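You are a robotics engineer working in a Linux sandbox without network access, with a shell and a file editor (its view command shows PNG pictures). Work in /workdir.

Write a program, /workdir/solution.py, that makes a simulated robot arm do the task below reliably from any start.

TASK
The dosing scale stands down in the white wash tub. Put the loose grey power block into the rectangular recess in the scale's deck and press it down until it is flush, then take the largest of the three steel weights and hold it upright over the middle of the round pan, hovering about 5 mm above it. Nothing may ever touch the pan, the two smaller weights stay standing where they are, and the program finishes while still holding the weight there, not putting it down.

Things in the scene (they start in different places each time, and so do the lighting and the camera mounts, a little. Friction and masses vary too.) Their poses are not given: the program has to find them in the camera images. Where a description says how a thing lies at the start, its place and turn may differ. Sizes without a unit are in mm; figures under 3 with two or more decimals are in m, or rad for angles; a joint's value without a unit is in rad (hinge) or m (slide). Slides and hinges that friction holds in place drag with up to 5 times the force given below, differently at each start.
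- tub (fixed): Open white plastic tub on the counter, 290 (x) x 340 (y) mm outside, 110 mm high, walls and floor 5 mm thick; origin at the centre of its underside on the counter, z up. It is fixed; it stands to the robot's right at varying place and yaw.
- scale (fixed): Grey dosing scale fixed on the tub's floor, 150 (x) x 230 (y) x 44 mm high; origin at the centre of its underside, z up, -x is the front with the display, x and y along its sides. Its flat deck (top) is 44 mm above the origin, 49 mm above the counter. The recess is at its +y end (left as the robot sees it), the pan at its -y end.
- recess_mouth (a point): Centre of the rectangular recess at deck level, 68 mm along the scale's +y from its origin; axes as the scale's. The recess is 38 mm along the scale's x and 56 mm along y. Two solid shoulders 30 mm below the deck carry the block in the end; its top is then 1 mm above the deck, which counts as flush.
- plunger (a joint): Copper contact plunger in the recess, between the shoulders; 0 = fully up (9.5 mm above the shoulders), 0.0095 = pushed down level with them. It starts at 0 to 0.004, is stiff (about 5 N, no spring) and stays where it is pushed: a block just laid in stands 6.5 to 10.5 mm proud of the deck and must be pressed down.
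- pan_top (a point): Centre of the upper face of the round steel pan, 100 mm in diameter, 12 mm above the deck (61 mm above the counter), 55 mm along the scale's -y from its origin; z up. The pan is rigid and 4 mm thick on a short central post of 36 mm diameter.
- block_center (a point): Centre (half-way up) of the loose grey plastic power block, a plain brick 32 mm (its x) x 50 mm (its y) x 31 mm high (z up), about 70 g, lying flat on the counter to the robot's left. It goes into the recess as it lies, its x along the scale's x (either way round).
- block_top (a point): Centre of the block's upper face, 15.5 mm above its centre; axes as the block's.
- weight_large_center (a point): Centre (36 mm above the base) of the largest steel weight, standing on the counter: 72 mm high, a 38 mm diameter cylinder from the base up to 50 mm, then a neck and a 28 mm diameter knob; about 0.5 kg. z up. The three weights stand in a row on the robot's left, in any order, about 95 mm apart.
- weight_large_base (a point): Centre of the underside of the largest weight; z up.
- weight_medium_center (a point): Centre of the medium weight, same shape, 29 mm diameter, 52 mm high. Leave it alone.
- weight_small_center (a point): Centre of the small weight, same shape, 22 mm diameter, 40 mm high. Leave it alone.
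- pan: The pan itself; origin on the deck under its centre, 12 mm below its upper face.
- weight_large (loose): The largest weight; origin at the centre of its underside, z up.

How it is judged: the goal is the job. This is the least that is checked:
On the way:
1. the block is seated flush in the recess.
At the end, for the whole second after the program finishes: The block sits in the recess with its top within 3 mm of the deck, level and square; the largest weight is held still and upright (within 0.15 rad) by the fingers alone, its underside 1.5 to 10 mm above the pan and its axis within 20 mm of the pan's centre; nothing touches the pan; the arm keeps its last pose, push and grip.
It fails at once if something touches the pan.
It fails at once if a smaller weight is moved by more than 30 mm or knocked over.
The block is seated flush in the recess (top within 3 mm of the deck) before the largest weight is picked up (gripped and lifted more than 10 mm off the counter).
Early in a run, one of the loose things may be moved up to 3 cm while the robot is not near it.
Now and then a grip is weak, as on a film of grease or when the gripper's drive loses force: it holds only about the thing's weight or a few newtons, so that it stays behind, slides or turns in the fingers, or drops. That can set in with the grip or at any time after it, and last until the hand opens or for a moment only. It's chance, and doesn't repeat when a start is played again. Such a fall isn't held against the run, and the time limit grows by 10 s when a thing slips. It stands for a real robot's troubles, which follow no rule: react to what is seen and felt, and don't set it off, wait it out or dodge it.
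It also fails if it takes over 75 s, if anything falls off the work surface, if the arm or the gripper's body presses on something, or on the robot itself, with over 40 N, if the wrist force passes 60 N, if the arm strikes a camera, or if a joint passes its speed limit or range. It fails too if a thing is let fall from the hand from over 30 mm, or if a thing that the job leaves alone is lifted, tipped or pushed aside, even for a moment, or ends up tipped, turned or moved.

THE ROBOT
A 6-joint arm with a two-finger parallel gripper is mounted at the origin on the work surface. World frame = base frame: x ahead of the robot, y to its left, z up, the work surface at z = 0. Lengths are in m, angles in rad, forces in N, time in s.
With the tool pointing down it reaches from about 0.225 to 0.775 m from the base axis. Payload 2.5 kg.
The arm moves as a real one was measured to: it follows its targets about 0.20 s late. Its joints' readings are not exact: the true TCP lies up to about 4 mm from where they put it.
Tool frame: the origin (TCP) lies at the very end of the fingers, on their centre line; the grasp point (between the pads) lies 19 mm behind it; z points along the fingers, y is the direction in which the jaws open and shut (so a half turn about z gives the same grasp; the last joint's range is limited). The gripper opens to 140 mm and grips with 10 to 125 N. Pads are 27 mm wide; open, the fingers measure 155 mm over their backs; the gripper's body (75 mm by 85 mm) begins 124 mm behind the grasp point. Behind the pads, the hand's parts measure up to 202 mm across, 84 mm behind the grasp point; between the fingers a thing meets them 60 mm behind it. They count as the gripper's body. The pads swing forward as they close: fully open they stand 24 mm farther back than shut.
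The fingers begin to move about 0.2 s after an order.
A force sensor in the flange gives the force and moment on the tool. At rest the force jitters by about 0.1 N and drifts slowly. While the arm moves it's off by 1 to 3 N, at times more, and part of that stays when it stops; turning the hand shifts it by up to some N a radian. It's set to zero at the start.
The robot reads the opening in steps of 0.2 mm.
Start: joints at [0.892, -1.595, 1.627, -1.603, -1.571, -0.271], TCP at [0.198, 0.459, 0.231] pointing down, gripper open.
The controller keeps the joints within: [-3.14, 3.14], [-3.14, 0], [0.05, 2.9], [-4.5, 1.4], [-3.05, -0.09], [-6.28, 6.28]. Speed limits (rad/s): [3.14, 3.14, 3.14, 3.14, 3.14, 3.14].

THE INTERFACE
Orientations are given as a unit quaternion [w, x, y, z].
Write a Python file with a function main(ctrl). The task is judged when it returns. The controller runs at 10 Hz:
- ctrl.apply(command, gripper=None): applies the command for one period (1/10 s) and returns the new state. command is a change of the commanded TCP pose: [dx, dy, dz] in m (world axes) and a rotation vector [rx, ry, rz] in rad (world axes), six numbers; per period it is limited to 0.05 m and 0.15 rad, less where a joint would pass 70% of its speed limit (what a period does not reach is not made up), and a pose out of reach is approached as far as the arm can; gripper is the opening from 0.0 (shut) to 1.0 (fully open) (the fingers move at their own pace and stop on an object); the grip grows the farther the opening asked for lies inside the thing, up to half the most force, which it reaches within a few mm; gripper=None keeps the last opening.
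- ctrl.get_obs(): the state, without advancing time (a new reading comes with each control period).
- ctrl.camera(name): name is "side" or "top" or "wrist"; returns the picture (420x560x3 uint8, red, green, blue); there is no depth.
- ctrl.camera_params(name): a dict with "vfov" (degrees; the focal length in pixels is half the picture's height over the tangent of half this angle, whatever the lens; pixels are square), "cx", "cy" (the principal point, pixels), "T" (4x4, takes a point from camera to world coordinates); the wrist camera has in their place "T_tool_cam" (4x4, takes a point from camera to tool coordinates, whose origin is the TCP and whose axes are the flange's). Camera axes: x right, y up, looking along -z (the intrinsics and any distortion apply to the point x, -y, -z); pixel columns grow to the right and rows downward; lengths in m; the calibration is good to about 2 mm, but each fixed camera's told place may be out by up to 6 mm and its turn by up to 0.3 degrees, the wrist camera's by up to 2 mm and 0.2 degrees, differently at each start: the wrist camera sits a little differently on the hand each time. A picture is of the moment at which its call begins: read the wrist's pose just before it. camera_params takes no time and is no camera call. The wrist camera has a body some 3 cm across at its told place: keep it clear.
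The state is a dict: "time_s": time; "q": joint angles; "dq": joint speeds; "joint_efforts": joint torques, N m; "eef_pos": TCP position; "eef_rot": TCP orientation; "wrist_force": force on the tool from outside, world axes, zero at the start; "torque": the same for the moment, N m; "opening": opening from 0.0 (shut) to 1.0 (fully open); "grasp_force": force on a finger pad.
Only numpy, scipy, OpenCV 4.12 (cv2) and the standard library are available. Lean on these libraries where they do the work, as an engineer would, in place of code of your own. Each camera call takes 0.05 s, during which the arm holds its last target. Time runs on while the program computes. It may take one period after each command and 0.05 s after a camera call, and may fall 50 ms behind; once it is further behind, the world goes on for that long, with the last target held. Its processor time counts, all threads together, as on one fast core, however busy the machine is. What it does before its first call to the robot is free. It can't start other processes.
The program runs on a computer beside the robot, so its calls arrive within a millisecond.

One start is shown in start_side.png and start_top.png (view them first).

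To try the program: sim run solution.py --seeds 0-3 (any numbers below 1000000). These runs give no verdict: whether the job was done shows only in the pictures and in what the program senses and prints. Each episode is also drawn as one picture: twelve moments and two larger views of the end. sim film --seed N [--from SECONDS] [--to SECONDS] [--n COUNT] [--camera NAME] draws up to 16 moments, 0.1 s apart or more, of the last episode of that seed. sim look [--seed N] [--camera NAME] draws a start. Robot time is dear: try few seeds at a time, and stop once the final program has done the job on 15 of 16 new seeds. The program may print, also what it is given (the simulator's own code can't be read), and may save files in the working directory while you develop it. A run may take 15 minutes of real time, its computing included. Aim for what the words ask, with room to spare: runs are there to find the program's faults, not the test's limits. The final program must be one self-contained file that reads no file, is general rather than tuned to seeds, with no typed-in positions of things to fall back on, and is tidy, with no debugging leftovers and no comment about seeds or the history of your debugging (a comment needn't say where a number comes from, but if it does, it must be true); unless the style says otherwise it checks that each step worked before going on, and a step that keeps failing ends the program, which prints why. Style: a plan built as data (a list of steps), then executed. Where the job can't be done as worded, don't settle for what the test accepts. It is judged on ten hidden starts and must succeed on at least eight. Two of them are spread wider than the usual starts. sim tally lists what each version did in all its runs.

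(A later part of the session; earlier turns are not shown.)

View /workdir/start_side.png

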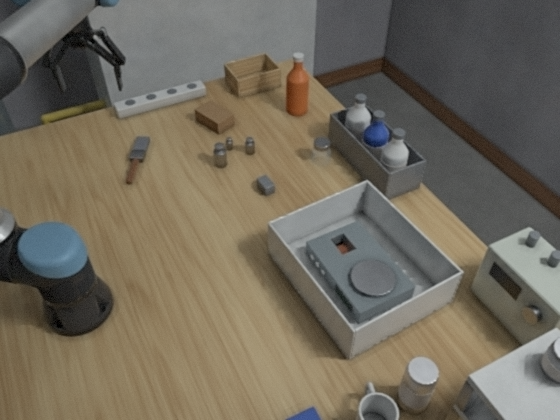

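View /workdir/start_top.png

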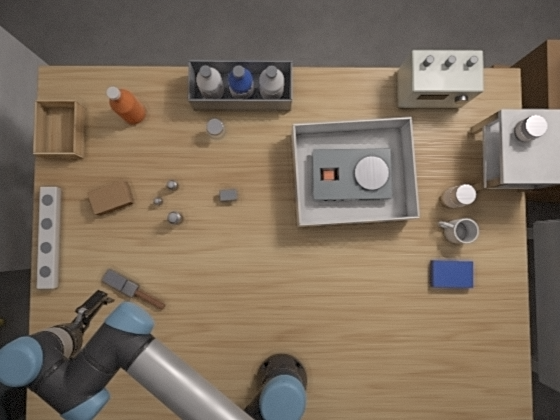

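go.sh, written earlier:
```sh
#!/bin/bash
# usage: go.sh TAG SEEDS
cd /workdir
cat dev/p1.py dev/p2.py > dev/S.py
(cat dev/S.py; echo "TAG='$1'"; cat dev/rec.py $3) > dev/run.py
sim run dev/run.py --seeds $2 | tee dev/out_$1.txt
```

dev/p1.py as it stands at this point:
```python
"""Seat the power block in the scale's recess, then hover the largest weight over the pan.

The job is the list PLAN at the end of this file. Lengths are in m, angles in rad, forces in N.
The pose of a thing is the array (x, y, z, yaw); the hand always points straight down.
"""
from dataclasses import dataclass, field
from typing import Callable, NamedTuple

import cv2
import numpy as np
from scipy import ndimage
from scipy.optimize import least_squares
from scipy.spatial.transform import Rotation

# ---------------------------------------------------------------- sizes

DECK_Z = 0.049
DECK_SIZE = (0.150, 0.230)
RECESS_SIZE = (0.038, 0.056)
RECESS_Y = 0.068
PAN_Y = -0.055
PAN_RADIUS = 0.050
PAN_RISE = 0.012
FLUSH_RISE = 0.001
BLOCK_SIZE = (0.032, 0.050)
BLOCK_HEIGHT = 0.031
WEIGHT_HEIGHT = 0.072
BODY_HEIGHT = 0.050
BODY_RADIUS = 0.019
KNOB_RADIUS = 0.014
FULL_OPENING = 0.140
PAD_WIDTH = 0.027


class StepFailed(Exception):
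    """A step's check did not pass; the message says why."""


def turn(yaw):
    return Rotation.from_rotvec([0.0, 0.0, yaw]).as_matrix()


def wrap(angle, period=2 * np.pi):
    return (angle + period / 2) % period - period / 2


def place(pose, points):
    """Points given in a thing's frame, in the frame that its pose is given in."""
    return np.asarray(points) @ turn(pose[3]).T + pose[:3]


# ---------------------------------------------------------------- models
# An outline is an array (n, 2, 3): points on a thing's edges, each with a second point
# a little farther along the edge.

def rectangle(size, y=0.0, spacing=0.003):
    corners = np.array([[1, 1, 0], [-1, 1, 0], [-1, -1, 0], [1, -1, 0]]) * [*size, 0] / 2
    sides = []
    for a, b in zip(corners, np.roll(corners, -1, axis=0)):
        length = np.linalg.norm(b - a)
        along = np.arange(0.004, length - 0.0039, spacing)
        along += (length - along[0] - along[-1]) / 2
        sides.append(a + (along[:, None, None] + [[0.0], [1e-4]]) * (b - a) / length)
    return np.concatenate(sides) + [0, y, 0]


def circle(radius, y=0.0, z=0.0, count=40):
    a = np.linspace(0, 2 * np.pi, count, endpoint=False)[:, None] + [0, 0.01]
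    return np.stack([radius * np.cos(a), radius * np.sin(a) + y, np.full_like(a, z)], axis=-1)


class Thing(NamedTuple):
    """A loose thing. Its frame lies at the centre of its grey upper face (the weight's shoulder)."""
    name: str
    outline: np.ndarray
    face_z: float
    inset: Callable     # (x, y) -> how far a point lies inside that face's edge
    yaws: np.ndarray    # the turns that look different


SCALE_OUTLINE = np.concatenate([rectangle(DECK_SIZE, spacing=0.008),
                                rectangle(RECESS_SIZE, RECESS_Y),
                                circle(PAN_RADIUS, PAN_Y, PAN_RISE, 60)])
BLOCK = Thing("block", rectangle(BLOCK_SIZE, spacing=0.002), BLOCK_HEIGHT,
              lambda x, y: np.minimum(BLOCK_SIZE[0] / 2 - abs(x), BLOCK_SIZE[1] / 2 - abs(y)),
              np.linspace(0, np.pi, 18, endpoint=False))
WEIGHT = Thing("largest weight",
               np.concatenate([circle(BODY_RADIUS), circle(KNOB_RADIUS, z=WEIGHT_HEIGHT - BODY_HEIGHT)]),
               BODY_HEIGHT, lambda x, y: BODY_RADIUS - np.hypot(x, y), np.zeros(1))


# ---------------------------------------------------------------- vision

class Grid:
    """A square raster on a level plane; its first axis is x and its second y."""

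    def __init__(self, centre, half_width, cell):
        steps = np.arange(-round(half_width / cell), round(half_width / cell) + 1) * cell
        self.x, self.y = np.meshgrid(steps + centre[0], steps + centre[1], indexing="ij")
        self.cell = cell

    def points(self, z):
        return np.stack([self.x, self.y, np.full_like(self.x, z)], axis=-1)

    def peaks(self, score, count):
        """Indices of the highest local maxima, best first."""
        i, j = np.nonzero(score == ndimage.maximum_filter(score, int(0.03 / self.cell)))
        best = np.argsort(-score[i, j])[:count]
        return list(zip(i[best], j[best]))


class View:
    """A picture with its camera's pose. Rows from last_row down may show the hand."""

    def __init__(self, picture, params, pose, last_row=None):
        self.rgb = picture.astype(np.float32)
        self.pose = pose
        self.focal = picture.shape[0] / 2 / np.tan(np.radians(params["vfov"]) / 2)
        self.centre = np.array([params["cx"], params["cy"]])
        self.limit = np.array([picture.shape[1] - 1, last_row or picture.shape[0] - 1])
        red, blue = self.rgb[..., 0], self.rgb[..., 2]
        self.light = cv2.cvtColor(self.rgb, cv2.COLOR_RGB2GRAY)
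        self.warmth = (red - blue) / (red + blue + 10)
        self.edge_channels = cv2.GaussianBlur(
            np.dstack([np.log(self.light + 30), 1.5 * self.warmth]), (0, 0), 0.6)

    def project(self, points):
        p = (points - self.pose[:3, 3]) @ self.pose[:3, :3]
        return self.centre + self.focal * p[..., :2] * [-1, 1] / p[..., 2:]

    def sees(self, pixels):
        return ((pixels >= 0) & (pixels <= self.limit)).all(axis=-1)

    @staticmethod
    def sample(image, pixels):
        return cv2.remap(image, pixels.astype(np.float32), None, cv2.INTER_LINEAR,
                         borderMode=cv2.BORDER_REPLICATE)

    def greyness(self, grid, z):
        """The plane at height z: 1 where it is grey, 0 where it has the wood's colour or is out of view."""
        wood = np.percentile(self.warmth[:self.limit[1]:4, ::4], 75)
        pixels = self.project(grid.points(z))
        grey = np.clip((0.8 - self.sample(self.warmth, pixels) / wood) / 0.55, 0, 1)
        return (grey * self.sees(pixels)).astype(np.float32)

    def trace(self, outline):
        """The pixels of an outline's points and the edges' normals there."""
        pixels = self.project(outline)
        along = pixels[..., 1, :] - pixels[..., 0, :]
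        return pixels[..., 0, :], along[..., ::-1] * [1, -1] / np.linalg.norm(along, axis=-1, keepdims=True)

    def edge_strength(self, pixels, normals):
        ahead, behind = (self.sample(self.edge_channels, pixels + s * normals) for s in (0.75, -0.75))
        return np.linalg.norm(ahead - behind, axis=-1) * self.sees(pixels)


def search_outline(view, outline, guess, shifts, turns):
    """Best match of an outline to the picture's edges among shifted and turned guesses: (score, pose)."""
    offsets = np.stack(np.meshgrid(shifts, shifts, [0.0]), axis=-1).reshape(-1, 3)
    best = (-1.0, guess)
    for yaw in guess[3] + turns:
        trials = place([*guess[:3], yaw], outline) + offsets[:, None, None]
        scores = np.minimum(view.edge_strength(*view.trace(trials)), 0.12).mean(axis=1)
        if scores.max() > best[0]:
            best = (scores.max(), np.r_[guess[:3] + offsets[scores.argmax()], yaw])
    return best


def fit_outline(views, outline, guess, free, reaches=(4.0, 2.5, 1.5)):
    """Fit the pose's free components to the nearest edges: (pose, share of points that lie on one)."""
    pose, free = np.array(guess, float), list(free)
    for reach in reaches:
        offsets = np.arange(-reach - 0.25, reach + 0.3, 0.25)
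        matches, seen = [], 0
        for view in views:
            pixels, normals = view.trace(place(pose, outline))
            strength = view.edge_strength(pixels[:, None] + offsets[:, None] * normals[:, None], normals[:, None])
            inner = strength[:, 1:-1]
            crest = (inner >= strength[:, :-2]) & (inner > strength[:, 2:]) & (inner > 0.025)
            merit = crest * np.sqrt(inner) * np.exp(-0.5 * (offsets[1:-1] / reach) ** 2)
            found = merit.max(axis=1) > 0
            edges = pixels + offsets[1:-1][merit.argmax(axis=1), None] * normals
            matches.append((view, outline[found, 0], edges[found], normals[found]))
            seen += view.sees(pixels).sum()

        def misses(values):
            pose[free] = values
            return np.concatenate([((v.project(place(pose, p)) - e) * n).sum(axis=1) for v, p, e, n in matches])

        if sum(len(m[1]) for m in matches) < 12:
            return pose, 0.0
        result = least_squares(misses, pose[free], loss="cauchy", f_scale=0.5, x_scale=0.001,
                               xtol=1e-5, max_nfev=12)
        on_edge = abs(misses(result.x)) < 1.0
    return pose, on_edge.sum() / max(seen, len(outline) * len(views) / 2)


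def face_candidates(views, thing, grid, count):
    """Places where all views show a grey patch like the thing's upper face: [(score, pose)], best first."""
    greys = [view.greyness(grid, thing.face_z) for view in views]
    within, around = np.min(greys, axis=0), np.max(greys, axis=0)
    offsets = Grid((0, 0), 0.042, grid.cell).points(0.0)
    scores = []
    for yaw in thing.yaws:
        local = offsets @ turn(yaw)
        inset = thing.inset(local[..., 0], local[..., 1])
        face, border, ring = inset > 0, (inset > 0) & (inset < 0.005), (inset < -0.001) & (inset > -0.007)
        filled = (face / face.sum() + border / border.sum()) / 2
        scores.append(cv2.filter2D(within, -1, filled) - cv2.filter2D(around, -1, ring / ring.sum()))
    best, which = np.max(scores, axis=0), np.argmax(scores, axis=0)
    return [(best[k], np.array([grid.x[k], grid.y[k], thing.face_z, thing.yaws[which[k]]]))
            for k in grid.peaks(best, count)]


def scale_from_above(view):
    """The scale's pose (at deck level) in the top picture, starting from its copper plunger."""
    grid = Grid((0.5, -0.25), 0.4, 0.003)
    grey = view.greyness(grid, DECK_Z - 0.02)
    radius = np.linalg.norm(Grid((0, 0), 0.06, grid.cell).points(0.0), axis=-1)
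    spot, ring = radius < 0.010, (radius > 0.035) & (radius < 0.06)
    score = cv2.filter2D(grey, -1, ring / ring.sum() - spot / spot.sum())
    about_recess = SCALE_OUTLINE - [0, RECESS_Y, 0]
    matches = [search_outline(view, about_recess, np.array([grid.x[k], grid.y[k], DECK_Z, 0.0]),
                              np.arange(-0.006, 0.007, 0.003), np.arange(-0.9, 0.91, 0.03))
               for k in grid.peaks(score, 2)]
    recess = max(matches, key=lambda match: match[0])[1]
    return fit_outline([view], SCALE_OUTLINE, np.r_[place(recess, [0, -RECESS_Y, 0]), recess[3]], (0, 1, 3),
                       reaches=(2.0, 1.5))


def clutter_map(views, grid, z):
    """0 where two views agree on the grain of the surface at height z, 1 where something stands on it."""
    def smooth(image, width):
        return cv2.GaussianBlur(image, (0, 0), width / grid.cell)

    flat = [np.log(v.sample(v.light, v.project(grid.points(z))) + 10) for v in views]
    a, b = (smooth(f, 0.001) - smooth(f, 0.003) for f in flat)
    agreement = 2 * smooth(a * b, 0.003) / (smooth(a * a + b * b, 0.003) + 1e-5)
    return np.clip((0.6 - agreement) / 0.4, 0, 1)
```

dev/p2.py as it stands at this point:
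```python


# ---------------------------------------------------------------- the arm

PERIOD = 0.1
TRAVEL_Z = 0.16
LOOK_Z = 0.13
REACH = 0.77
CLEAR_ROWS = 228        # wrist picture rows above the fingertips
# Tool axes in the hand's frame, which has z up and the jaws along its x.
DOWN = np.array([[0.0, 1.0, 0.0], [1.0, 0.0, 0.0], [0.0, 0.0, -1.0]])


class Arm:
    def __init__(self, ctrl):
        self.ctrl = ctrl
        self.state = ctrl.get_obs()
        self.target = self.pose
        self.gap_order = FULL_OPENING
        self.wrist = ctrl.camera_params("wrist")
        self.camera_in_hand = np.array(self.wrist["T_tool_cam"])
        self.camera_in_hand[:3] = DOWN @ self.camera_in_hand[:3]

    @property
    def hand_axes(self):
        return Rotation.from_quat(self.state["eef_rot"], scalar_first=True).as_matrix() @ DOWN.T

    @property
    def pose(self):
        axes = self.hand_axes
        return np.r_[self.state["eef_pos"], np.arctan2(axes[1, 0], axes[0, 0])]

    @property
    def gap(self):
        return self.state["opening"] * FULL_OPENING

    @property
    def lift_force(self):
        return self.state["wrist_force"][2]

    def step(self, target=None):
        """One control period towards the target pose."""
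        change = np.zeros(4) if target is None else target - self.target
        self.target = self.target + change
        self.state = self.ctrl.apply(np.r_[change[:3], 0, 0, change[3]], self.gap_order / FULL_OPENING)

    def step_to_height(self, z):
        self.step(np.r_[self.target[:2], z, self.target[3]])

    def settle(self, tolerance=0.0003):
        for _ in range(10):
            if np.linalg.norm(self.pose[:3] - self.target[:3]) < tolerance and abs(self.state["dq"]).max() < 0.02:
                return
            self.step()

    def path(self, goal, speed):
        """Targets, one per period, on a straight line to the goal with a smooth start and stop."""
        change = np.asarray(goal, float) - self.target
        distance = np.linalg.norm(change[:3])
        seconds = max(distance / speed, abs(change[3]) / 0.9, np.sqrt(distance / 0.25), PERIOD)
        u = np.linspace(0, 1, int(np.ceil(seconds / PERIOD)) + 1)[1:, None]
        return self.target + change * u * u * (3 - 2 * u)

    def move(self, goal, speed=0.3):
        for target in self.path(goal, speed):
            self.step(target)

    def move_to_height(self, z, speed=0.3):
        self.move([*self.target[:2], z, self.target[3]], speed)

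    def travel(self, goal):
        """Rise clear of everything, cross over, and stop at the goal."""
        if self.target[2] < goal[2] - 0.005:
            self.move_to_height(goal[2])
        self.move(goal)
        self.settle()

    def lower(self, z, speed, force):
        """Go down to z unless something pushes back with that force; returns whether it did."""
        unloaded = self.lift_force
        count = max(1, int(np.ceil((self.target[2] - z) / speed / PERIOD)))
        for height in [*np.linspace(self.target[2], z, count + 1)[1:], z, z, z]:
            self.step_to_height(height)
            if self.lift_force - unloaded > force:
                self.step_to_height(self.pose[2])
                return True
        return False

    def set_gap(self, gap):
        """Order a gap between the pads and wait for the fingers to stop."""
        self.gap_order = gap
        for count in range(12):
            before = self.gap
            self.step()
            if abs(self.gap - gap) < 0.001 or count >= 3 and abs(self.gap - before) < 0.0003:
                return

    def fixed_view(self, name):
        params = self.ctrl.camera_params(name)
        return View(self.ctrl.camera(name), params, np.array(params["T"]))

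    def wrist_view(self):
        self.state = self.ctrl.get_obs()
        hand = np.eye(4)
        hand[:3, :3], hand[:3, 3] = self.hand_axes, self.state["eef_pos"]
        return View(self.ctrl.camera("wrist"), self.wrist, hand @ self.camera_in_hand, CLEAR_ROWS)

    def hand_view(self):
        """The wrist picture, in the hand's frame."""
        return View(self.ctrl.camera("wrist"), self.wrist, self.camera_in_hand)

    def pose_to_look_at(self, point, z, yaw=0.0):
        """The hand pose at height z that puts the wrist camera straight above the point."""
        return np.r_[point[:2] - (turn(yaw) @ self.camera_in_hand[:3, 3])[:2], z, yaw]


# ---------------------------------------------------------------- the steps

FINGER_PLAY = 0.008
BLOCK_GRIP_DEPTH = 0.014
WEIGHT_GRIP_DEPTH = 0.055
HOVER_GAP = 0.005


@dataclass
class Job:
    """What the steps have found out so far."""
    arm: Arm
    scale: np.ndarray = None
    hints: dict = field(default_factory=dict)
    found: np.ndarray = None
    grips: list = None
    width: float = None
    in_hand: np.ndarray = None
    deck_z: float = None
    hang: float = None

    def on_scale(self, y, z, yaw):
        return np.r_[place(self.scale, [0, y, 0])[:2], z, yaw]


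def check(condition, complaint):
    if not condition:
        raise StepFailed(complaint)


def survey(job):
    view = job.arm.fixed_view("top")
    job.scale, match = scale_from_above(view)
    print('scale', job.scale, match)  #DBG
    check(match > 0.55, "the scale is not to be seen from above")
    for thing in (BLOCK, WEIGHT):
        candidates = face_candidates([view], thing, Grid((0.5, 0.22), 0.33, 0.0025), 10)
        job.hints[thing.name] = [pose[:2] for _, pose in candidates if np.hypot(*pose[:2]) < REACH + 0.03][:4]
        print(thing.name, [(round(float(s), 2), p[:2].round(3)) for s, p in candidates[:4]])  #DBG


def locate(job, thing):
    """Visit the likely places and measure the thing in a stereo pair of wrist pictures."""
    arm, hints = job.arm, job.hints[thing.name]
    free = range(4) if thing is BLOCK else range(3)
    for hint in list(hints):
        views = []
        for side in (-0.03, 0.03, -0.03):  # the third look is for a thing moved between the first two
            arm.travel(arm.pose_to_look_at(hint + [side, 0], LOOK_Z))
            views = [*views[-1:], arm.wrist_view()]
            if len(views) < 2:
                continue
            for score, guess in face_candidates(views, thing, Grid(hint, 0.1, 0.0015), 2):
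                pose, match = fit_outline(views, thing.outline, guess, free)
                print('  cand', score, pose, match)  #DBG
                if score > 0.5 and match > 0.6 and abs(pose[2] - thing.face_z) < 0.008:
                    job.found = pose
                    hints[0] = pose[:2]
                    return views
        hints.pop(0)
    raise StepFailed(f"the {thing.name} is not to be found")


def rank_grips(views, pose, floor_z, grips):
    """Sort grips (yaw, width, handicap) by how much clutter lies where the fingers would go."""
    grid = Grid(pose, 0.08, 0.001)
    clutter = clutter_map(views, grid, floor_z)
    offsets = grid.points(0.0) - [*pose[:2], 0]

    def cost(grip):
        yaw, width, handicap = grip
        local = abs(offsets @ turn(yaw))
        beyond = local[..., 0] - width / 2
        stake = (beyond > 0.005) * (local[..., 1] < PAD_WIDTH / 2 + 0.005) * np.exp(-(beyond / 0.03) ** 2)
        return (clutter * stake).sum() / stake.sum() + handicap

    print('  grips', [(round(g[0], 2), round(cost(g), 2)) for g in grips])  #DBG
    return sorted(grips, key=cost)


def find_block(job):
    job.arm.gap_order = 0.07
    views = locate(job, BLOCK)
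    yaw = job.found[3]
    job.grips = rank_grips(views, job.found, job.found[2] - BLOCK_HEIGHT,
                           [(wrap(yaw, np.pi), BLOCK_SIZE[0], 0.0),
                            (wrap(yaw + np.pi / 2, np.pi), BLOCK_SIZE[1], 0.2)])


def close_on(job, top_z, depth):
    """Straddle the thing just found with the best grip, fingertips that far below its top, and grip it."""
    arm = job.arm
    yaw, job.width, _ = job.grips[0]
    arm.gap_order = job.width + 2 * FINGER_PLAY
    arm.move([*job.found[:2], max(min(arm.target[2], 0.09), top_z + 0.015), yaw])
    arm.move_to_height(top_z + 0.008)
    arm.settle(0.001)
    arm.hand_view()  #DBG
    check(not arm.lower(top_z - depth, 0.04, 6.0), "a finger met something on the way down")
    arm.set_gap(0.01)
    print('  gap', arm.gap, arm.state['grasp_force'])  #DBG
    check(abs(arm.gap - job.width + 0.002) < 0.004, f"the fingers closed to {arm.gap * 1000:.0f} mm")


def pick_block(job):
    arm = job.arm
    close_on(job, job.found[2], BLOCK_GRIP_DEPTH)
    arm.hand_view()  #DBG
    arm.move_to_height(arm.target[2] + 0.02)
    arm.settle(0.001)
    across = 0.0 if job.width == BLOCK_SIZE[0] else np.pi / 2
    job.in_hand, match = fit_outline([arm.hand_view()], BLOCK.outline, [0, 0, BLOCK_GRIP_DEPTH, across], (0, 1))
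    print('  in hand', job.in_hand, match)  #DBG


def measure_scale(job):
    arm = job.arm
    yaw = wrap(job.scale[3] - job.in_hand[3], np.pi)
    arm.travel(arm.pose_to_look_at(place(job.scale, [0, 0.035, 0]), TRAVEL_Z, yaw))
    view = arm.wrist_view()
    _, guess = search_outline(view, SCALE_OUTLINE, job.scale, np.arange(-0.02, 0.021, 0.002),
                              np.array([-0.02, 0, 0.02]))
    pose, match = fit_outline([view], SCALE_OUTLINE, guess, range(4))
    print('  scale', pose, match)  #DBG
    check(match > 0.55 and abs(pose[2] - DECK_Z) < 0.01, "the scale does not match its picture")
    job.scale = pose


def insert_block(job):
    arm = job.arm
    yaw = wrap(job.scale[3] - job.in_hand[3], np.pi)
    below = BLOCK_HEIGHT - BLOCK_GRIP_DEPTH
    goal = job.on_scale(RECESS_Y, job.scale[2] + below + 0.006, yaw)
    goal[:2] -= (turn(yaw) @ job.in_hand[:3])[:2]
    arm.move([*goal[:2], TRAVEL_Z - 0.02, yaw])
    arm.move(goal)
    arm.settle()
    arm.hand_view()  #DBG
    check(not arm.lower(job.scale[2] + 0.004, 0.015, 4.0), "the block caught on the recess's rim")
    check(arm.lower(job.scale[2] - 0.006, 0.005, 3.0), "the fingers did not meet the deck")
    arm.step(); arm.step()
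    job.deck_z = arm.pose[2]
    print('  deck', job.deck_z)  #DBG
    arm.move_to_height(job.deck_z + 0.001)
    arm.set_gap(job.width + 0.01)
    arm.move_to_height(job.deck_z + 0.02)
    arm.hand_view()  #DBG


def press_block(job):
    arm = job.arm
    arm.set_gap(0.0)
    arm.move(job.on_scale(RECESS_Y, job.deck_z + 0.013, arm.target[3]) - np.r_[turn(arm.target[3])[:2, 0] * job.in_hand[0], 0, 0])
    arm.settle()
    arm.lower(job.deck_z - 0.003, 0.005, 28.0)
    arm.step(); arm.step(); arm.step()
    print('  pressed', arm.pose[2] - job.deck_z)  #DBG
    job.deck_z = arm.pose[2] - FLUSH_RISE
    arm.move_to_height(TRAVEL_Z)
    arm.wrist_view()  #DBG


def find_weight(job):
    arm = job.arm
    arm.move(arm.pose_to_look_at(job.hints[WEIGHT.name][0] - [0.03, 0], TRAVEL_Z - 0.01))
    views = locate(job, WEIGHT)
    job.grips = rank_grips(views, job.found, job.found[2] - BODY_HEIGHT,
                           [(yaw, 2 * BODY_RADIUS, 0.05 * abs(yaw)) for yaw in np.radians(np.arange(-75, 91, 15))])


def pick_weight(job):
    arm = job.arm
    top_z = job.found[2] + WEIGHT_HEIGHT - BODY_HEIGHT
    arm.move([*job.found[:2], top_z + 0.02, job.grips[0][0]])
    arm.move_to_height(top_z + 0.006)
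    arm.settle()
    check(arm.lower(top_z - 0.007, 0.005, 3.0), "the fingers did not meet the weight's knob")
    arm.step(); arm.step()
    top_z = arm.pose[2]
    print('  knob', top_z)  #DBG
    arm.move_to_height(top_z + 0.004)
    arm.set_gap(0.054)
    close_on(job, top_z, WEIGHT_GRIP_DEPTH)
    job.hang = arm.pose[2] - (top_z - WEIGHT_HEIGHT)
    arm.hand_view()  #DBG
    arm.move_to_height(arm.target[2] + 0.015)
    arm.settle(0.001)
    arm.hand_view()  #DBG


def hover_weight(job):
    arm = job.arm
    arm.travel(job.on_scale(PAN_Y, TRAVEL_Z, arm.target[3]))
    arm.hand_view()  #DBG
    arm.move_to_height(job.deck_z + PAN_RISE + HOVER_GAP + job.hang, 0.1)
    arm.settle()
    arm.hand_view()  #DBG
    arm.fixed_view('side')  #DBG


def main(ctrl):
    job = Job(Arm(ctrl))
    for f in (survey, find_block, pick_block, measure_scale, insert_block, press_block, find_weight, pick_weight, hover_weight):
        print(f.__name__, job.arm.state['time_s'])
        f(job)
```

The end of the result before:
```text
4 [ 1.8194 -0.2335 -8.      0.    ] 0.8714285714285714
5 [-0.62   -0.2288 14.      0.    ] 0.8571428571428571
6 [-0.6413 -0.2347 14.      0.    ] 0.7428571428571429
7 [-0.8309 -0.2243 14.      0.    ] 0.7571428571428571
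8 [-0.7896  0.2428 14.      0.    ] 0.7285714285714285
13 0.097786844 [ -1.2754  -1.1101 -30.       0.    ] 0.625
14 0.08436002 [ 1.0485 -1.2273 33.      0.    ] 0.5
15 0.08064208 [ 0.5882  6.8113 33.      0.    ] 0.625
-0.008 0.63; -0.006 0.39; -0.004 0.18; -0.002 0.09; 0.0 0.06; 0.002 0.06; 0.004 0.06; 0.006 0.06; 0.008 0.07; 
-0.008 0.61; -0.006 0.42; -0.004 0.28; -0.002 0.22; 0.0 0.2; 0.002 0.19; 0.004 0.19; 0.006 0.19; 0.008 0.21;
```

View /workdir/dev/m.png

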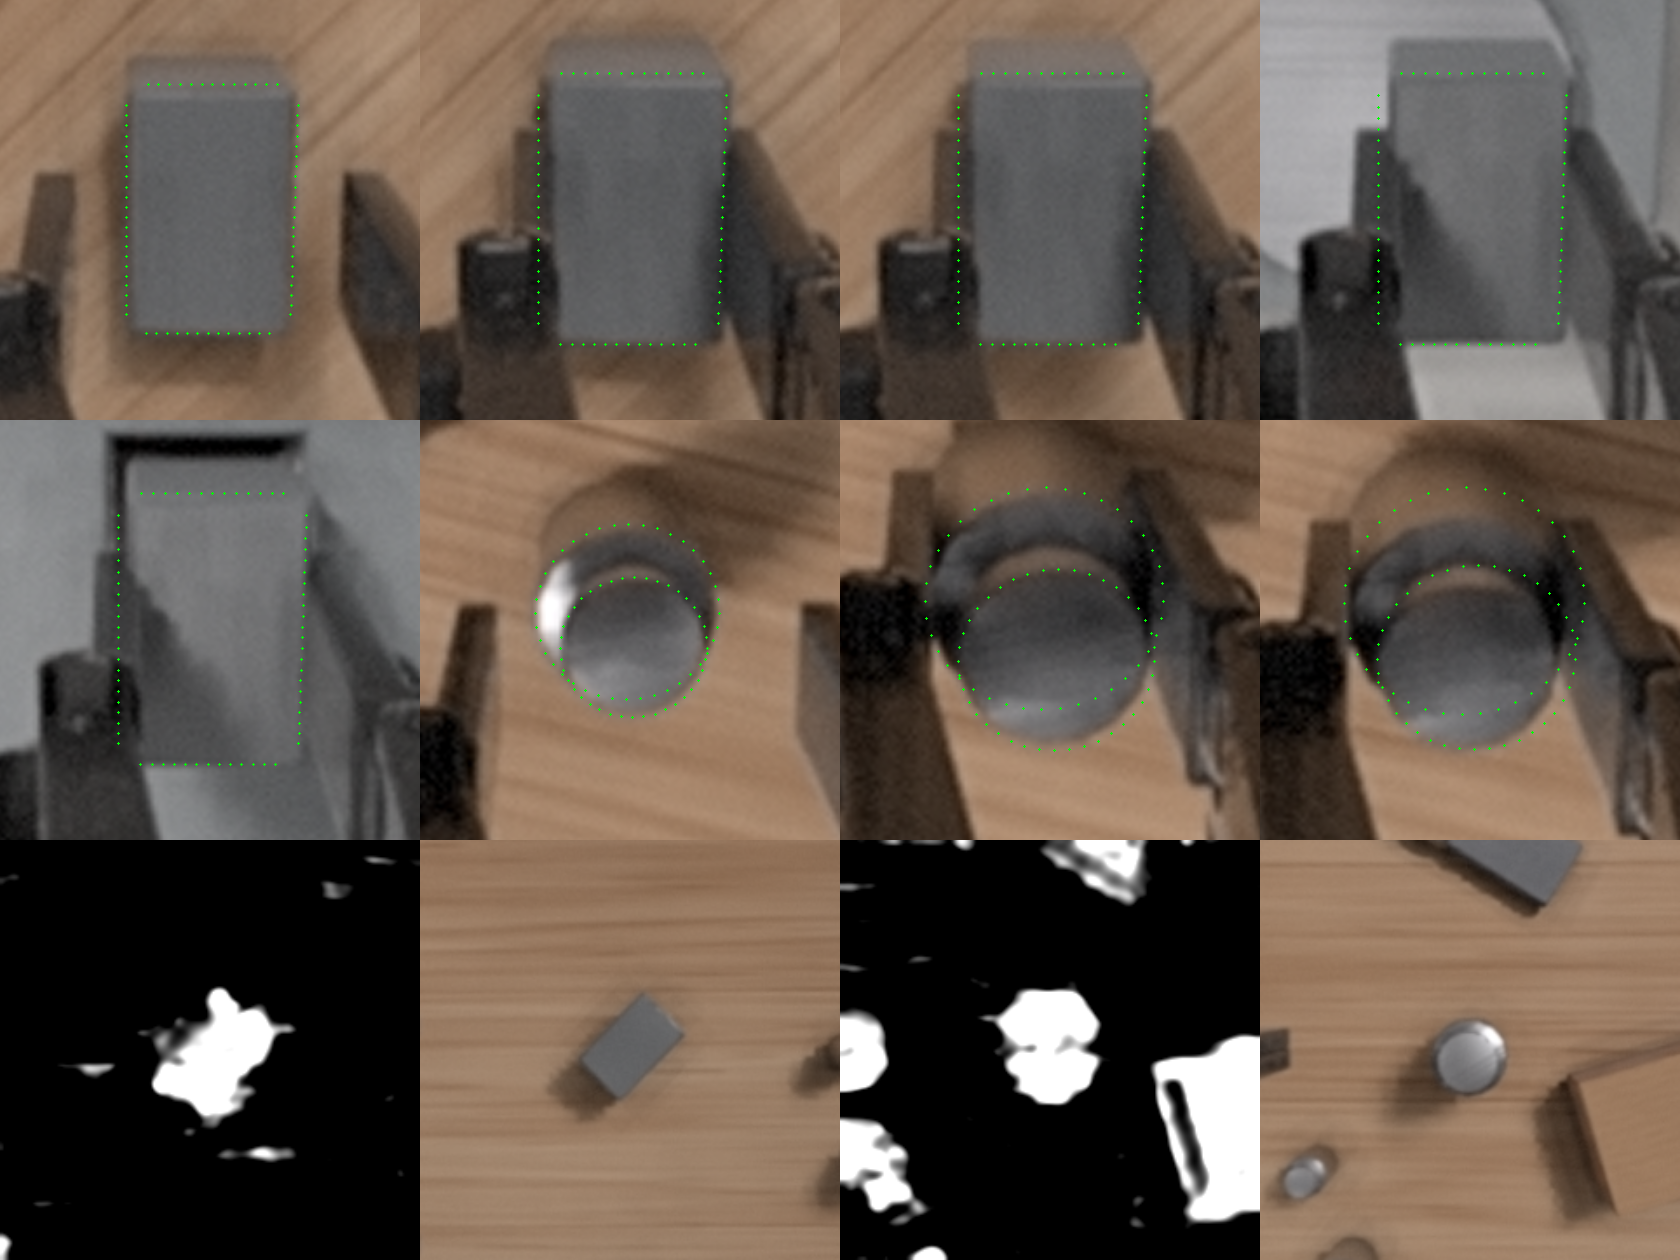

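```bash
cd /workdir/dev; python3 - <<'E'
s=open('p1.py').read()
s=s.replace("PAD_WIDTH = 0.027\n","PAD_WIDTH = 0.027\nBEVEL = 0.0008          # rounded edges make a face look this much smaller all round\n")
s=s.replace("from dataclasses import dataclass, field\n","from dataclasses import dataclass, field\nfrom functools import partial\n")
a=s.index("class Thing("); b=s.index("# ---------------------------------------------------------------- vision")
s=s[:a]+'''class Thing(NamedTuple):
    """A loose thing. Its frame lies at the centre of its widest upper face (the weight's shoulder)."""
    name: str
    height: float
    face_z: float       # height of that face above the underside
    inset: Callable     # (x, y) -> how far a point lies inside that face's edge
    outline: np.ndarray
    yaws: np.ndarray    # the turns that look different
    grips: list         # (hand's yaw from the thing's, width between the pads, handicap)
    grip_depth: float   # how far below its top the fingertips go


SCALE_OUTLINE = np.concatenate([rectangle(np.subtract(DECK_SIZE, 2 * BEVEL), spacing=0.008),
                                rectangle(RECESS_SIZE, RECESS_Y),
                                circle(PAN_RADIUS, PAN_Y, PAN_RISE, 60)])
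BLOCK = Thing(
    name="block", height=BLOCK_HEIGHT, face_z=BLOCK_HEIGHT,
    inset=lambda x, y: np.minimum(BLOCK_SIZE[0] / 2 - abs(x), BLOCK_SIZE[1] / 2 - abs(y)),
    outline=rectangle(np.subtract(BLOCK_SIZE, 2 * BEVEL), spacing=0.002),
    yaws=np.linspace(0, np.pi, 18, endpoint=False),
    grips=[(0.0, BLOCK_SIZE[0], 0.0), (np.pi / 2, BLOCK_SIZE[1], 0.2)],
    grip_depth=0.014)
WEIGHT = Thing(
    name="largest weight", height=WEIGHT_HEIGHT, face_z=BODY_HEIGHT,
    inset=lambda x, y: BODY_RADIUS - np.hypot(x, y),
    outline=np.concatenate([circle(BODY_RADIUS - BEVEL),
                            circle(KNOB_RADIUS - BEVEL, z=WEIGHT_HEIGHT - BODY_HEIGHT)]),
    yaws=np.zeros(1),
    grips=[(yaw, 2 * BODY_RADIUS, 0.04 * abs(yaw)) for yaw in np.radians(np.arange(-75, 90, 15))]
    + [(-np.pi / 2, 2 * BODY_RADIUS, 0.07)],
    grip_depth=0.055)


'''+s[b:]
s=s.replace("""for yaw in np.radians(np.arange(-75, 90, 15))]
    + [(-np.pi / 2, 2 * BODY_RADIUS, 0.07)],""","for yaw in np.radians(np.arange(-90, 90, 15))],")
a=s.index("def clutter_map")
s=s[:a]+'''def grain_agreement(views, grid, z):
    """How well two views agree on the wood's grain if it lies at height z: near 1 on the bare counter."""
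    def smooth(image, width):
        return cv2.GaussianBlur(image, (0, 0), width / grid.cell)

    flat = [np.log(view.sample(view.light, view.project(grid.points(z))) + 10) for view in views]
    a, b = (smooth(f, 0.001) - smooth(f, 0.003) for f in flat)
    return 2 * smooth(a * b, 0.003) / (smooth(a * a + b * b, 0.003) + 1e-5)


def read_counter(views, grid):
    """The counter's height in a stereo pair, and a map that is 1 where something stands on it."""
    z = minimize_scalar(lambda z: -grain_agreement(views, grid, z).mean(), bounds=(-0.009, 0.009),
                        options={"xatol": 0.0003}).x
    return z, np.clip((0.6 - grain_agreement(views, grid, z)) / 0.4, 0, 1)
'''
s=s.replace("import least_squares","import least_squares, minimize_scalar")
open('p1.py','w').write(s)

s=open('p2.py').read()
s=s[:s.index("# ---------------------------------------------------------------- the steps")]
s=s.replace('''TRAVEL_Z = 0.16
LOOK_Z = 0.13
''','''LOOK_Z = 0.135          # clears the tub's rim with an empty hand
CARRY_Z = 0.175         # clears it with a thing that has slid down the pads
SQUEEZE_GAP = 0.010     # the gap ordered to grip
TOUCH_SPEED = 0.005
GUARDED_SPEED = 0.009   # meeting something rigid at this speed stays under the force limits
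''')
s=s.replace("        self.gap_order = FULL_OPENING\n","        self.home = self.pose\n        self.gap_order = FULL_OPENING\n        self.carrying = False\n")
s=s.replace('''    @property
    def lift_force''','''    @property
    def has_something(self):
        return self.gap_order <= SQUEEZE_GAP and self.gap > SQUEEZE_GAP + 0.008

    @property
    def lift_force''')
s=s.replace('''self.gap_order / FULL_OPENING)
''','''self.gap_order / FULL_OPENING)
        check(self.has_something or not self.carrying, "the thing slipped out of the fingers")
''')
a=s.index("    def travel"); b=s.index("    def set_gap")
s=s[:a]+'''    def travel(self, goal):
        """Rise to the goal's height first, or sink to it last, and stop at the goal."""
        if self.target[2] < goal[2] - 0.01:
            self.move_to_height(goal[2])
        elif goal[2] < LOOK_Z:
            self.move([*goal[:2], self.target[2], goal[3]])
        self.move(goal)
        self.settle()

    def lower(self, legs, force):
        """Go down by legs of (height, speed) until something pushes back with that force.

        Returns the height at which it did, or None.
        """
        unloaded, heights = self.lift_force, [self.target[2]]
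        for z, speed in legs:
            if z < heights[-1]:
                count = int(np.ceil((heights[-1] - z) / speed / PERIOD))
                heights += list(np.linspace(heights[-1], z, count + 1)[1:])
        for z in heights[1:] + heights[-1:] * 3:
            self.step_to_height(z)
            if self.lift_force - unloaded > force:
                self.step_to_height(self.pose[2])
                self.step()
                return self.pose[2]
        return None

    def touch(self, pose, margin):
        """Feel for a surface expected within the margin of the pose's height; returns its height."""
        self.move([*pose[:2], max(self.target[2], pose[2] + margin), pose[3]])
        self.move_to_height(pose[2] + margin)
        self.settle(0.001)
        z = self.lower([(pose[2] - margin, TOUCH_SPEED)], 2.5)
        check(z is not None, "the fingertips met nothing")
        return z

'''+s[b:]
s=s.replace('''self.camera_in_hand)

    def pose_to''','''self.camera_in_hand)

    def pose_to''')
s+='''# ---------------------------------------------------------------- the steps

FINGER_PLAY = 0.008     # room between each pad and a thing while straddling it
FIRM_GRIP = 35.0
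PRESS_FORCE = 29.0      # more than the plunger's greatest drag
HOVER_GAP = 0.005


class Grip(NamedTuple):
    yaw: float
    width: float
    clutter: float      # share of the fingers' landing places that is not bare counter


@dataclass
class Job:
    """What the steps have found out so far."""
    arm: Arm
    scale: np.ndarray = None        # pose at deck level
    scale_seen_at: float = None     # the hand's yaw when the wrist camera measured it
    deck_z: float = None            # the deck's height by touch
    hints: dict = field(default_factory=dict)   # thing's name -> likely places, best first
    thing: Thing = None             # the thing being handled
    found: np.ndarray = None        # its pose where it stands, None when that is in doubt
    grip: Grip = None
    in_hand: np.ndarray = None      # its pose in the hand's frame, as the wrist camera sees it
    hang: float = None              # how far its underside hangs below the TCP

    def on_scale(self, x, y, z):
        """The hand pose at height z over a point of the scale, at the hand's present yaw."""
        return np.r_[place(self.scale, [x, y, 0])[:2], z, self.arm.target[3]]


def note_hints(job, view, thing):
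    candidates = face_candidates([view], thing, Grid((0.48, 0.2), 0.35, 0.0025), 10)
    job.hints[thing.name] = [pose[:2] for score, pose in candidates
                             if score > 0.3 and 0.2 < np.hypot(*pose[:2]) < REACH + 0.02][:4]
    print('  ', thing.name, [(round(float(s), 2), p[:2].round(3)) for s, p in candidates[:4]])  #DBG


def survey(job):
    view = job.arm.fixed_view("top")
    job.scale, match = scale_from_above(view)
    print('   scale', job.scale, match)  #DBG
    check(match > 0.5, "the scale is not to be seen from above")
    for thing in (BLOCK, WEIGHT):
        note_hints(job, view, thing)


def measure_scale(job, yaw=None):
    """Measure the scale with the hand turned as it will be for inserting, so the camera's offset cancels."""
    arm = job.arm
    yaw = job.scale[3] if yaw is None else yaw
    arm.travel(arm.pose_to_look_at(place(job.scale, [0, 0.02, 0]), CARRY_Z, yaw))
    view = arm.wrist_view()
    _, guess = search_outline(view, SCALE_OUTLINE, job.scale, np.arange(-0.02, 0.021, 0.002),
                              np.array([-0.02, 0, 0.02]))
    pose, match = fit_outline([view], SCALE_OUTLINE, guess, range(4))
    print('   scale', pose, match)  #DBG
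    check(match > 0.5 and abs(pose[2] - DECK_Z) < 0.01, "the scale does not match its picture")
    job.scale, job.scale_seen_at = pose, yaw


def recognise(views, thing, near):
    """The thing's pose if a stereo pair shows it near that place, else None."""
    free = range(4) if len(thing.yaws) > 1 else range(3)
    for score, guess in face_candidates(views, thing, Grid(near, 0.11, 0.0015), 2):
        pose, match = fit_outline(views, thing.outline, guess, free)
        print('   cand', round(float(score), 2), pose, round(match, 2))  #DBG
        if score > 0.55 and match > 0.6 and abs(pose[2] - thing.face_z) < 0.01:
            return pose
    return None


def choose_grip(thing, pose, grid, clutter):
    """The grip with the least clutter where the fingers would go."""
    offsets = grid.points(0.0) - [*pose[:2], 0]
    rated = []
    for turned, width, handicap in thing.grips:
        yaw = wrap(pose[3] + turned, np.pi)
        local = abs(offsets @ turn(yaw))
        beyond = local[..., 0] - width / 2
        stake = (beyond > 0.008) * (local[..., 1] < PAD_WIDTH / 2 + 0.005) * np.exp(-(beyond / 0.03) ** 2)
        share = (clutter * stake).sum() / stake.sum()
        rated.append((share + handicap, Grip(yaw, width, share)))
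    print('   grips', [(round(g.yaw, 2), round(g.clutter, 2)) for _, g in rated])  #DBG
    return min(rated)[1]


def find(job, thing):
    """Visit the likely places until a stereo pair of wrist pictures shows the thing; choose the grip."""
    arm = job.arm
    if job.thing is thing and job.found is not None:
        return
    job.thing, job.found = thing, None
    if not job.hints[thing.name]:
        arm.travel(arm.home)
        note_hints(job, arm.fixed_view("top"), thing)
    hints = job.hints[thing.name]
    while hints:
        views = []
        for side in (0.03, -0.03, 0.03):    # the third look is for a thing moved between the first two
            arm.travel(arm.pose_to_look_at(hints[0] + [side, 0], LOOK_Z))
            views = [*views[-1:], arm.wrist_view()]
            pose = recognise(views, thing, hints[0]) if len(views) == 2 else None
            if pose is not None:
                grid = Grid(pose, 0.075, 0.001)
                counter_z, clutter = read_counter(views, grid)
                print('   counter', counter_z)  #DBG
                job.found = np.r_[pose[:2], counter_z + thing.face_z, pose[3]]
                job.grip = choose_grip(thing, pose, grid, clutter)
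                hints[0] = pose[:2]
                return
        hints.pop(0)
    raise StepFailed(f"the {thing.name} is not to be found")


def look_in_hand(job, expected, spread):
    """The thing's pose in the hand's frame, sought within the spread of the expected one: (pose, match)."""
    view, outline = job.arm.hand_view(), job.thing.outline
    _, guess = search_outline(view, outline, expected, np.arange(-spread, spread + 1e-4, 0.001), np.zeros(1))
    return fit_outline([view], outline, guess, (0, 1), reaches=(2.5, 1.5))


def feel_knob(job):
    """Measure the weight's height by touch, since the joints' readings are off by millimetres."""
    arm, rise = job.arm, WEIGHT_HEIGHT - BODY_HEIGHT
    pose, job.found = job.found, None
    arm.set_gap(0.0)
    top_z = arm.touch([*pose[:2], pose[2] + rise, job.grip.yaw], 0.006)
    print('   knob', top_z, top_z - pose[2] - rise)  #DBG
    job.found = np.r_[pose[:2], top_z - rise, pose[3]]
    arm.move_to_height(top_z + 0.008)


def take_hold(job):
    """Centre the open fingers over the thing by sight, straddle it and grip it."""
    arm, thing, grip = job.arm, job.thing, job.grip
    pose, job.found = job.found, None
    floor_z = pose[2] - thing.face_z
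    top_z = floor_z + thing.height
    arm.gap_order = grip.width + 2 * FINGER_PLAY
    arm.travel(np.r_[pose[:2], top_z + 0.008, grip.yaw])
    arm.set_gap(arm.gap_order)
    seen, match = look_in_hand(job, np.array([0, 0, pose[2] - arm.pose[2], pose[3] - grip.yaw]), 0.01)
    print('   before', seen * 1000, match)  #DBG
    check(match > 0.45, f"the {thing.name} is no longer under the hand")
    if np.hypot(*seen[:2]) > 0.002:
        arm.travel(place(arm.target, [*seen[:2], 0]).tolist() + [grip.yaw])
    speed = GUARDED_SPEED if grip.clutter > 0.3 else 0.05
    check(arm.lower([(top_z - thing.grip_depth, speed)], 5.0) is None, "a finger met something on the way down")
    arm.set_gap(SQUEEZE_GAP)
    print('   gap', arm.gap, arm.state['grasp_force'])  #DBG
    job.found, job.hang = np.r_[arm.pose[:2], pose[2:]], arm.pose[2] - floor_z
    check(-0.006 < arm.gap - grip.width < 0.002, f"the fingers closed to {arm.gap * 1000:.0f} mm")
    job.in_hand, match = look_in_hand(job, np.array([0, 0, thing.face_z - job.hang, seen[3]]), 0.004)
    print('   held', job.in_hand * 1000, match)  #DBG
    check(match > 0.35, f"the {thing.name} does not sit squarely in the fingers")
    arm.carrying = True


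def check_hold(job):
    """The grip is firm and the thing sits in the fingers as it did when gripped."""
    seen, match = look_in_hand(job, job.in_hand, 0.008)
    print('   hold', (seen - job.in_hand) * 1000, round(match, 2), round(job.arm.state['grasp_force']), job.arm.gap)  #DBG
    check(job.arm.state["grasp_force"] > FIRM_GRIP, "the grip has gone weak")
    check(match > 0.3 and abs(seen[1] - job.in_hand[1]) < 0.0015, f"the {job.thing.name} has slid in the fingers")


def lift(job):
    job.arm.move_to_height(job.arm.target[2] + 0.012)
    job.arm.settle(0.002)
    check_hold(job)


def carry_block(job):
    arm = job.arm
    yaw = wrap(job.scale[3] - job.in_hand[3], np.pi)
    if job.scale_seen_at is None or abs(yaw - job.scale_seen_at) > 0.2:
        measure_scale(job, yaw)
        yaw = wrap(job.scale[3] - job.in_hand[3] - yaw, np.pi) + yaw
    over_recess = job.on_scale(0, RECESS_Y, CARRY_Z)[:3] - turn(yaw) @ [*job.in_hand[:2], 0]
    arm.move_to_height(CARRY_Z)
    arm.move([*over_recess, yaw])


def insert_block(job):
    """Lower the block into the recess until the fingertips meet the deck, and let go."""
    arm, deck_z = job.arm, job.scale[2]
    arm.move_to_height(deck_z + job.hang + 0.007)
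    arm.settle(0.0005)
    arm.hand_view()  #DBG
    job.scale_seen_at = None
    z = arm.lower([(deck_z + job.hang - 0.005, GUARDED_SPEED), (deck_z + 0.005, 0.015),
                   (deck_z - 0.007, TOUCH_SPEED)], 3.0)
    print('   contact', z and z - deck_z, job.hang)  #DBG
    check(z is not None, "the fingertips did not meet the deck")
    check(z < deck_z + job.hang - 0.007, "the block caught on the rim of the recess")
    arm.carrying, job.found = False, None
    arm.step_to_height(z + 0.001)
    arm.set_gap(job.grip.width + 0.008)
    arm.move_to_height(max(z, deck_z) + 0.017)
    arm.settle(0.002)
    arm.set_gap(0.0)
    check(arm.gap < 0.002, "the block still stands high between the fingers")


def press_block(job):
    """Press with the shut fingers, then compare the heights of the block and the deck by touch."""
    arm, deck_z = job.arm, job.scale[2]
    arm.move(job.on_scale(0, RECESS_Y, deck_z + 0.017))
    arm.settle(0.002)
    top_z = arm.lower([(deck_z + 0.006, GUARDED_SPEED), (deck_z - 0.007, 0.004)], PRESS_FORCE)
    check(top_z is not None, "the block did not come to a stop")
    arm.step()
    top_z = arm.pose[2]
    arm.move_to_height(top_z + 0.005)
    job.deck_z = arm.touch(job.on_scale(0.045, RECESS_Y, top_z - 0.006), 0.008)
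    proud = top_z - job.deck_z
    print('   proud', proud, 'deck', job.deck_z - deck_z)  #DBG
    arm.move_to_height(job.deck_z + 0.017)
    check(abs(proud - FLUSH_RISE) < 0.0015, f"the block stands {proud * 1000:.1f} mm above the deck")


def carry_weight(job):
    """Bring the weight to just above the scale, beside the pan, and see that it is still held well."""
    arm = job.arm
    beside_pan = job.on_scale(0, RECESS_Y, job.deck_z + job.hang + 0.06)
    if not job.over_scale:
        arm.move_to_height(CARRY_Z)
        arm.move([*beside_pan[:2], CARRY_Z, beside_pan[3]])
    arm.move(beside_pan)
    check_hold(job)


def hover_weight(job):
    arm = job.arm
    hover_z = job.deck_z + PAN_RISE + HOVER_GAP + job.hang
    arm.move(job.on_scale(0, PAN_Y, hover_z + 0.025))
    check_hold(job)
    arm.move_to_height(hover_z)
    arm.settle(0.0002)
    check_hold(job)
    check(abs(arm.pose[2] - hover_z) < 0.001, "the hand has not reached its height")


def free_hand(job):
    """After a failure: stand a held thing on the nearest safe place, open the hand and lift it clear."""
    arm, thing = job.arm, job.thing
    was_carrying, arm.carrying = arm.carrying, False
    if arm.has_something:
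        set_down(job)
    elif was_carrying:
        job.hints[thing.name], job.found = [arm.pose[:2]], None
    if job.found is None:
        arm.move_to_height(max(arm.target[2], LOOK_Z))
    arm.gap_order = 0.07


def set_down(job):
    arm, thing = job.arm, job.thing
    body_gripped = arm.gap > job.grip.width - 0.007
    longest_hang = thing.face_z if body_gripped else thing.height
    if thing is WEIGHT and job.over_scale:
        spot = job.on_scale(0, RECESS_Y, job.deck_z + FLUSH_RISE + thing.face_z)
        job.found, safe_z = np.r_[spot[:3], 0.0], job.deck_z + PAN_RISE + longest_hang + 0.005
    else:
        safe_z = CARRY_Z
    floor_z = job.found[2] - thing.face_z
    if np.hypot(*(arm.target - job.found)[:2]) > 0.005:
        arm.move_to_height(max(arm.target[2], safe_z))
        arm.move([*job.found[:2], arm.target[2], job.grip.yaw])
    arm.move_to_height(min(arm.target[2], floor_z + longest_hang + 0.004))
    arm.settle(0.002)
    arm.lower([(floor_z + job.hang - 0.002, GUARDED_SPEED)], 8.0)
    arm.set_gap(job.grip.width + 2 * FINGER_PLAY)
    arm.move_to_height(floor_z + thing.height + 0.012)
    arm.settle(0.002)


# ---------------------------------------------------------------- the plan

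class Step(NamedTuple):
    name: str
    action: Callable
    retry_from: str     # where the plan resumes after this step has failed
    tries: int = 3


PLAN = [
    Step("survey the counter", survey, "survey the counter"),
    Step("measure the scale", measure_scale, "measure the scale"),
    Step("find the block", partial(find, thing=BLOCK), "find the block"),
    Step("grip the block", take_hold, "find the block"),
    Step("lift the block", lift, "find the block"),
    Step("carry the block to the recess", carry_block, "find the block"),
    Step("insert the block", insert_block, "find the block"),
    Step("press the block flush", press_block, "press the block flush"),
    Step("find the weight", partial(find, thing=WEIGHT), "find the weight"),
    Step("feel the weight's height", feel_knob, "find the weight"),
    Step("grip the weight", take_hold, "find the weight"),
    Step("lift the weight", lift, "find the weight"),
    Step("carry the weight to the scale", carry_weight, "find the weight"),
    Step("hover the weight over the pan", hover_weight, "find the weight"),
]


def main(ctrl):
    job = Job(Arm(ctrl))
    names = [step.name for step in PLAN]
    failures = dict.fromkeys(names, 0)
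    index = 0
    while index < len(PLAN):
        step = PLAN[index]
        print(' >', step.name, round(job.arm.state['time_s'], 1))  #DBG
        try:
            step.action(job)
            index += 1
        except StepFailed as reason:
            failures[step.name] += 1
            print(f"{job.arm.state['time_s']:.1f} s: could not {step.name}: {reason}")
            free_hand(job)
            if failures[step.name] == step.tries:
                print(f"Giving up: could not {step.name} in {step.tries} tries.")
                return
            index = names.index(step.retry_from)
    print(f"Done at {job.arm.state['time_s']:.1f} s: the block is flush and the weight hovers over the pan.")
    AFTER(job)  #DBG
'''
s=s.replace('''    def on_scale(self, x, y, z):''','''    @property
    def over_scale(self):
        local = (self.arm.target - self.scale)[:3] @ turn(self.scale[3])
        return (abs(local[:2]) < np.divide(DECK_SIZE, 2)).all()

    def on_scale(self, x, y, z):''')
open('p2.py','w').write(s)
s=open('p1.py').read()
s=s.replace('''def turn(yaw):''','''def check(condition, complaint):
    if not condition:
        raise StepFailed(complaint)


def turn(yaw):''')
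open('p1.py','w').write(s)
E
echo "def AFTER(job): pass" >> rec.py
cat > after.py <<'E'
def AFTER(job):
    # development only: measure the true hang by touching the weight to the deck beside the pan
    arm=job.arm; z0=arm.pose[2]
    for i in range(10): arm.step()
    check_hold(job)
    arm.move_to_height(z0+.01); arm.move(job.on_scale(0.046,0.03,z0+.01))
    z=arm.touch(job.on_scale(0.046,0.03,job.deck_z+job.hang),0.005)
    print('   TRUE GAP mm',(z0-z-PAN_RISE)*1000)
E
./go.sh b 0-1 dev/after.py
```

```text
seed 0: ran (47.43 s, 0.38 s of it while the program computed)
  peaks (forces smoothed over 0.04 s; joint_speed as a share of its limit): {'wrist_N': 36.51, 'joint_speed': 0.44}
  printed:
    REC run_b_199bef
     > survey the counter 0.0
       scale [ 0.5196 -0.1546  0.049  -0.1339] 0.8846153846153846
       block [(0.7, array([0.535, 0.198])), (0.59, array([0.828, 0.48 ])), (0.54, array([0.702, 0.202])), (0.53, array([0.34 , 0.398]))]
       largest weight [(0.69, array([0.482, 0.422])), (0.57, array([0.82 , 0.475])), (0.53, array([0.538, 0.192])), (0.5, array([0.38 , 0.448]))]
     > measure the scale 0.0
       scale [ 0.5187 -0.1585  0.0526 -0.1345] 0.8385093167701864
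     > find the block 3.5
       cand 0.87 [0.5428 0.2096 0.0344 0.8055] 0.86
       counter 0.003580607015016209
       grips [(0.81, 0.1), (-0.77, 0.08)]
     > grip the block 6.3
       before [ 1.4265 -0.3745 -8.0407 -0.    ] 0.9545454545454546
       gap 0.028457000000000007 63.90848994255066
       held [ 1.6126 -0.2219 13.5224 -0.    ] 0.803030303030303
     > lift the block 9.8
       hold [-0.2238  0.0101  0.      0.    ] 0.77 63 0.028457000000000007
     > carry the block to the recess 10.5
     > insert the block 12.4
       contact -0.0013175194258553888 0.017477554706114756
     > press the block flush 18.6
       proud 0.0006987989040400239 deck -0.001106950173624617
     > find the weight 25.1
       cand 0.84 [0.4801 0.4178 0.0541 0.    ] 0.88
       counter 0.0029923358624778457
       grips [(-1.57, 0.05), (-1.31, 0.04), (-1.05, 0.08), (-0.79, 0.12), (-0.52, 0.15), (-0.26, 0.18), (0.0, 0.22), (0.26, 0.18), (0.52, 0.19), (0.79, 0.15), (1.05, 0.12), (1.31, 0.08)]
     > feel the weight's height 28.7
       knob 0.0744711918440867 -0.0005211440183911439
     > grip the weight 33.3
       before [  -1.0826   -1.419   -29.9489 1308.9969] 0.8
       gap 0.035024 62.594182519337664
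       held [   0.7853   -1.3198   32.423  1308.9969] 0.7375
     > lift the weight 35.8
       hold [-0.2517 -0.1462  0.      0.    ] 0.72 62 0.035024
     > carry the weight to the scale 36.5
       hold [-0.0775 -0.1373  0.      0.    ] 0.64 62 0.035024
     > hover the weight over the pan 39.6
       hold [ 0.0438 -0.2109  0.      0.    ] 0.75 62 0.035024
       hold [-0.0256 -0.1157  0.      0.    ] 0.75 62 0.035024
    Done at 41.9 s: the block is flush and the weight hovers over the pan.
       hold [-0.0019 -0.166   0.      0.    ] 0.74 62 0.035024
       TRUE GAP mm 4.800807601661277
seed 1: ran (50.51 s, 0.31 s of it while the program computed)
  peaks (forces smoothed over 0.04 s; joint_speed as a share of its limit): {'wrist_N': 34.25, 'joint_speed': 0.43}
  printed:
    REC run_b_461d36
     > survey the counter 0.0
       scale [ 0.5537 -0.0197  0.049   0.1589] 0.8942307692307693
       block [(0.68, array([0.372, 0.312])), (0.53, array([0.665, 0.232])), (0.53, array([0.31 , 0.473])), (0.46, array([0.575, 0.392]))]
       largest weight [(0.73, array([0.792, 0.55 ])), (0.66, array([0.572, 0.382])), (0.55, array([0.372, 0.302])), (0.47, array([0.312, 0.468]))]
     > measure the scale 0.0
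       scale [ 0.5588 -0.0315  0.0519  0.1634] 0.8903225806451613
     > find the block 3.1
       cand 0.89 [ 0.3674  0.2836  0.0332 -0.0068] 0.98
       counter 0.0023308116690143785
       grips [(-0.01, 0.12), (1.56, 0.01)]
     > grip the block 5.9
       before [-0.     -0.     -8.0603 -0.    ] 0.9242424242424242
       gap 0.028457000000000007 62.799317836761475
       held [ 0.0934 -0.3689 13.5599 -0.    ] 0.803030303030303
     > lift the block 9.0
       hold [-1.1633 -0.3031  0.      0.    ] 0.82 29 0.030447000000000002
    9.6 s: could not lift the block: the grip has gone weak
     > find the block 12.8
     > grip the block 12.8
       before [-2.2033 -0.7472 -8.0922 -0.    ] 0.9545454545454546
       gap 0.028457000000000007 62.68710136413574
       held [ 0.1323  0.2507 13.5295 -0.    ] 0.7878787878787878
     > lift the block 15.1
       hold [ 0.0237 -0.0477  0.      0.    ] 0.77 62 0.028457000000000007
     > carry the block to the recess 15.8
     > insert the block 17.8
       contact -0.00048405806598435935 0.01747045768538431
     > press the block flush 23.8
       proud 0.0006939354689988672 deck -0.0002803220678833443
     > find the weight 30.1
       cand 0.77 [0.5793 0.372  0.0535 0.    ] 0.88
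       counter 0.00320829784334476
       grips [(-1.57, 0.06), (-1.31, 0.06), (-1.05, 0.07), (-0.79, 0.1), (-0.52, 0.09), (-0.26, 0.08), (0.0, 0.08), (0.26, 0.07), (0.52, 0.08), (0.79, 0.09), (1.05, 0.11), (1.31, 0.09)]
     > feel the weight's height 33.3
       knob 0.0747815724415103 -0.00042672540183445046
     > grip the weight 37.0
       before [ -0.       0.     -29.9296   0.    ] 0.825
       gap 0.035024 62.895938805886544
       held [-1.2975  0.5069 32.4508  0.    ] 0.7125
     > lift the weight 39.5
       hold [0.0129 0.0348 0.     0.    ] 0.74 62 0.035024
     > carry the weight to the scale 40.2
       hold [-0.1805  0.0507  0.      0.    ] 0.7 62 0.035024
     > hover the weight over the pan 42.7
       hold [-0.0101 -0.0084  0.      0.    ] 0.68 62 0.035024
       hold [-0.255   0.1173  0.      0.    ] 0.6 62 0.035024
    Done at 45.0 s: the block is flush and the weight hovers over the pan.
       hold [ 0.0053 -0.1058  0.      0.    ] 0.62 62 0.035024
       TRUE GAP mm 4.686171323463866
seed 0 drawn, picture: /workdir/pics/film_13_0.png
seed 1 drawn, picture: /workdir/pics/film_13_1.png
2 run
```

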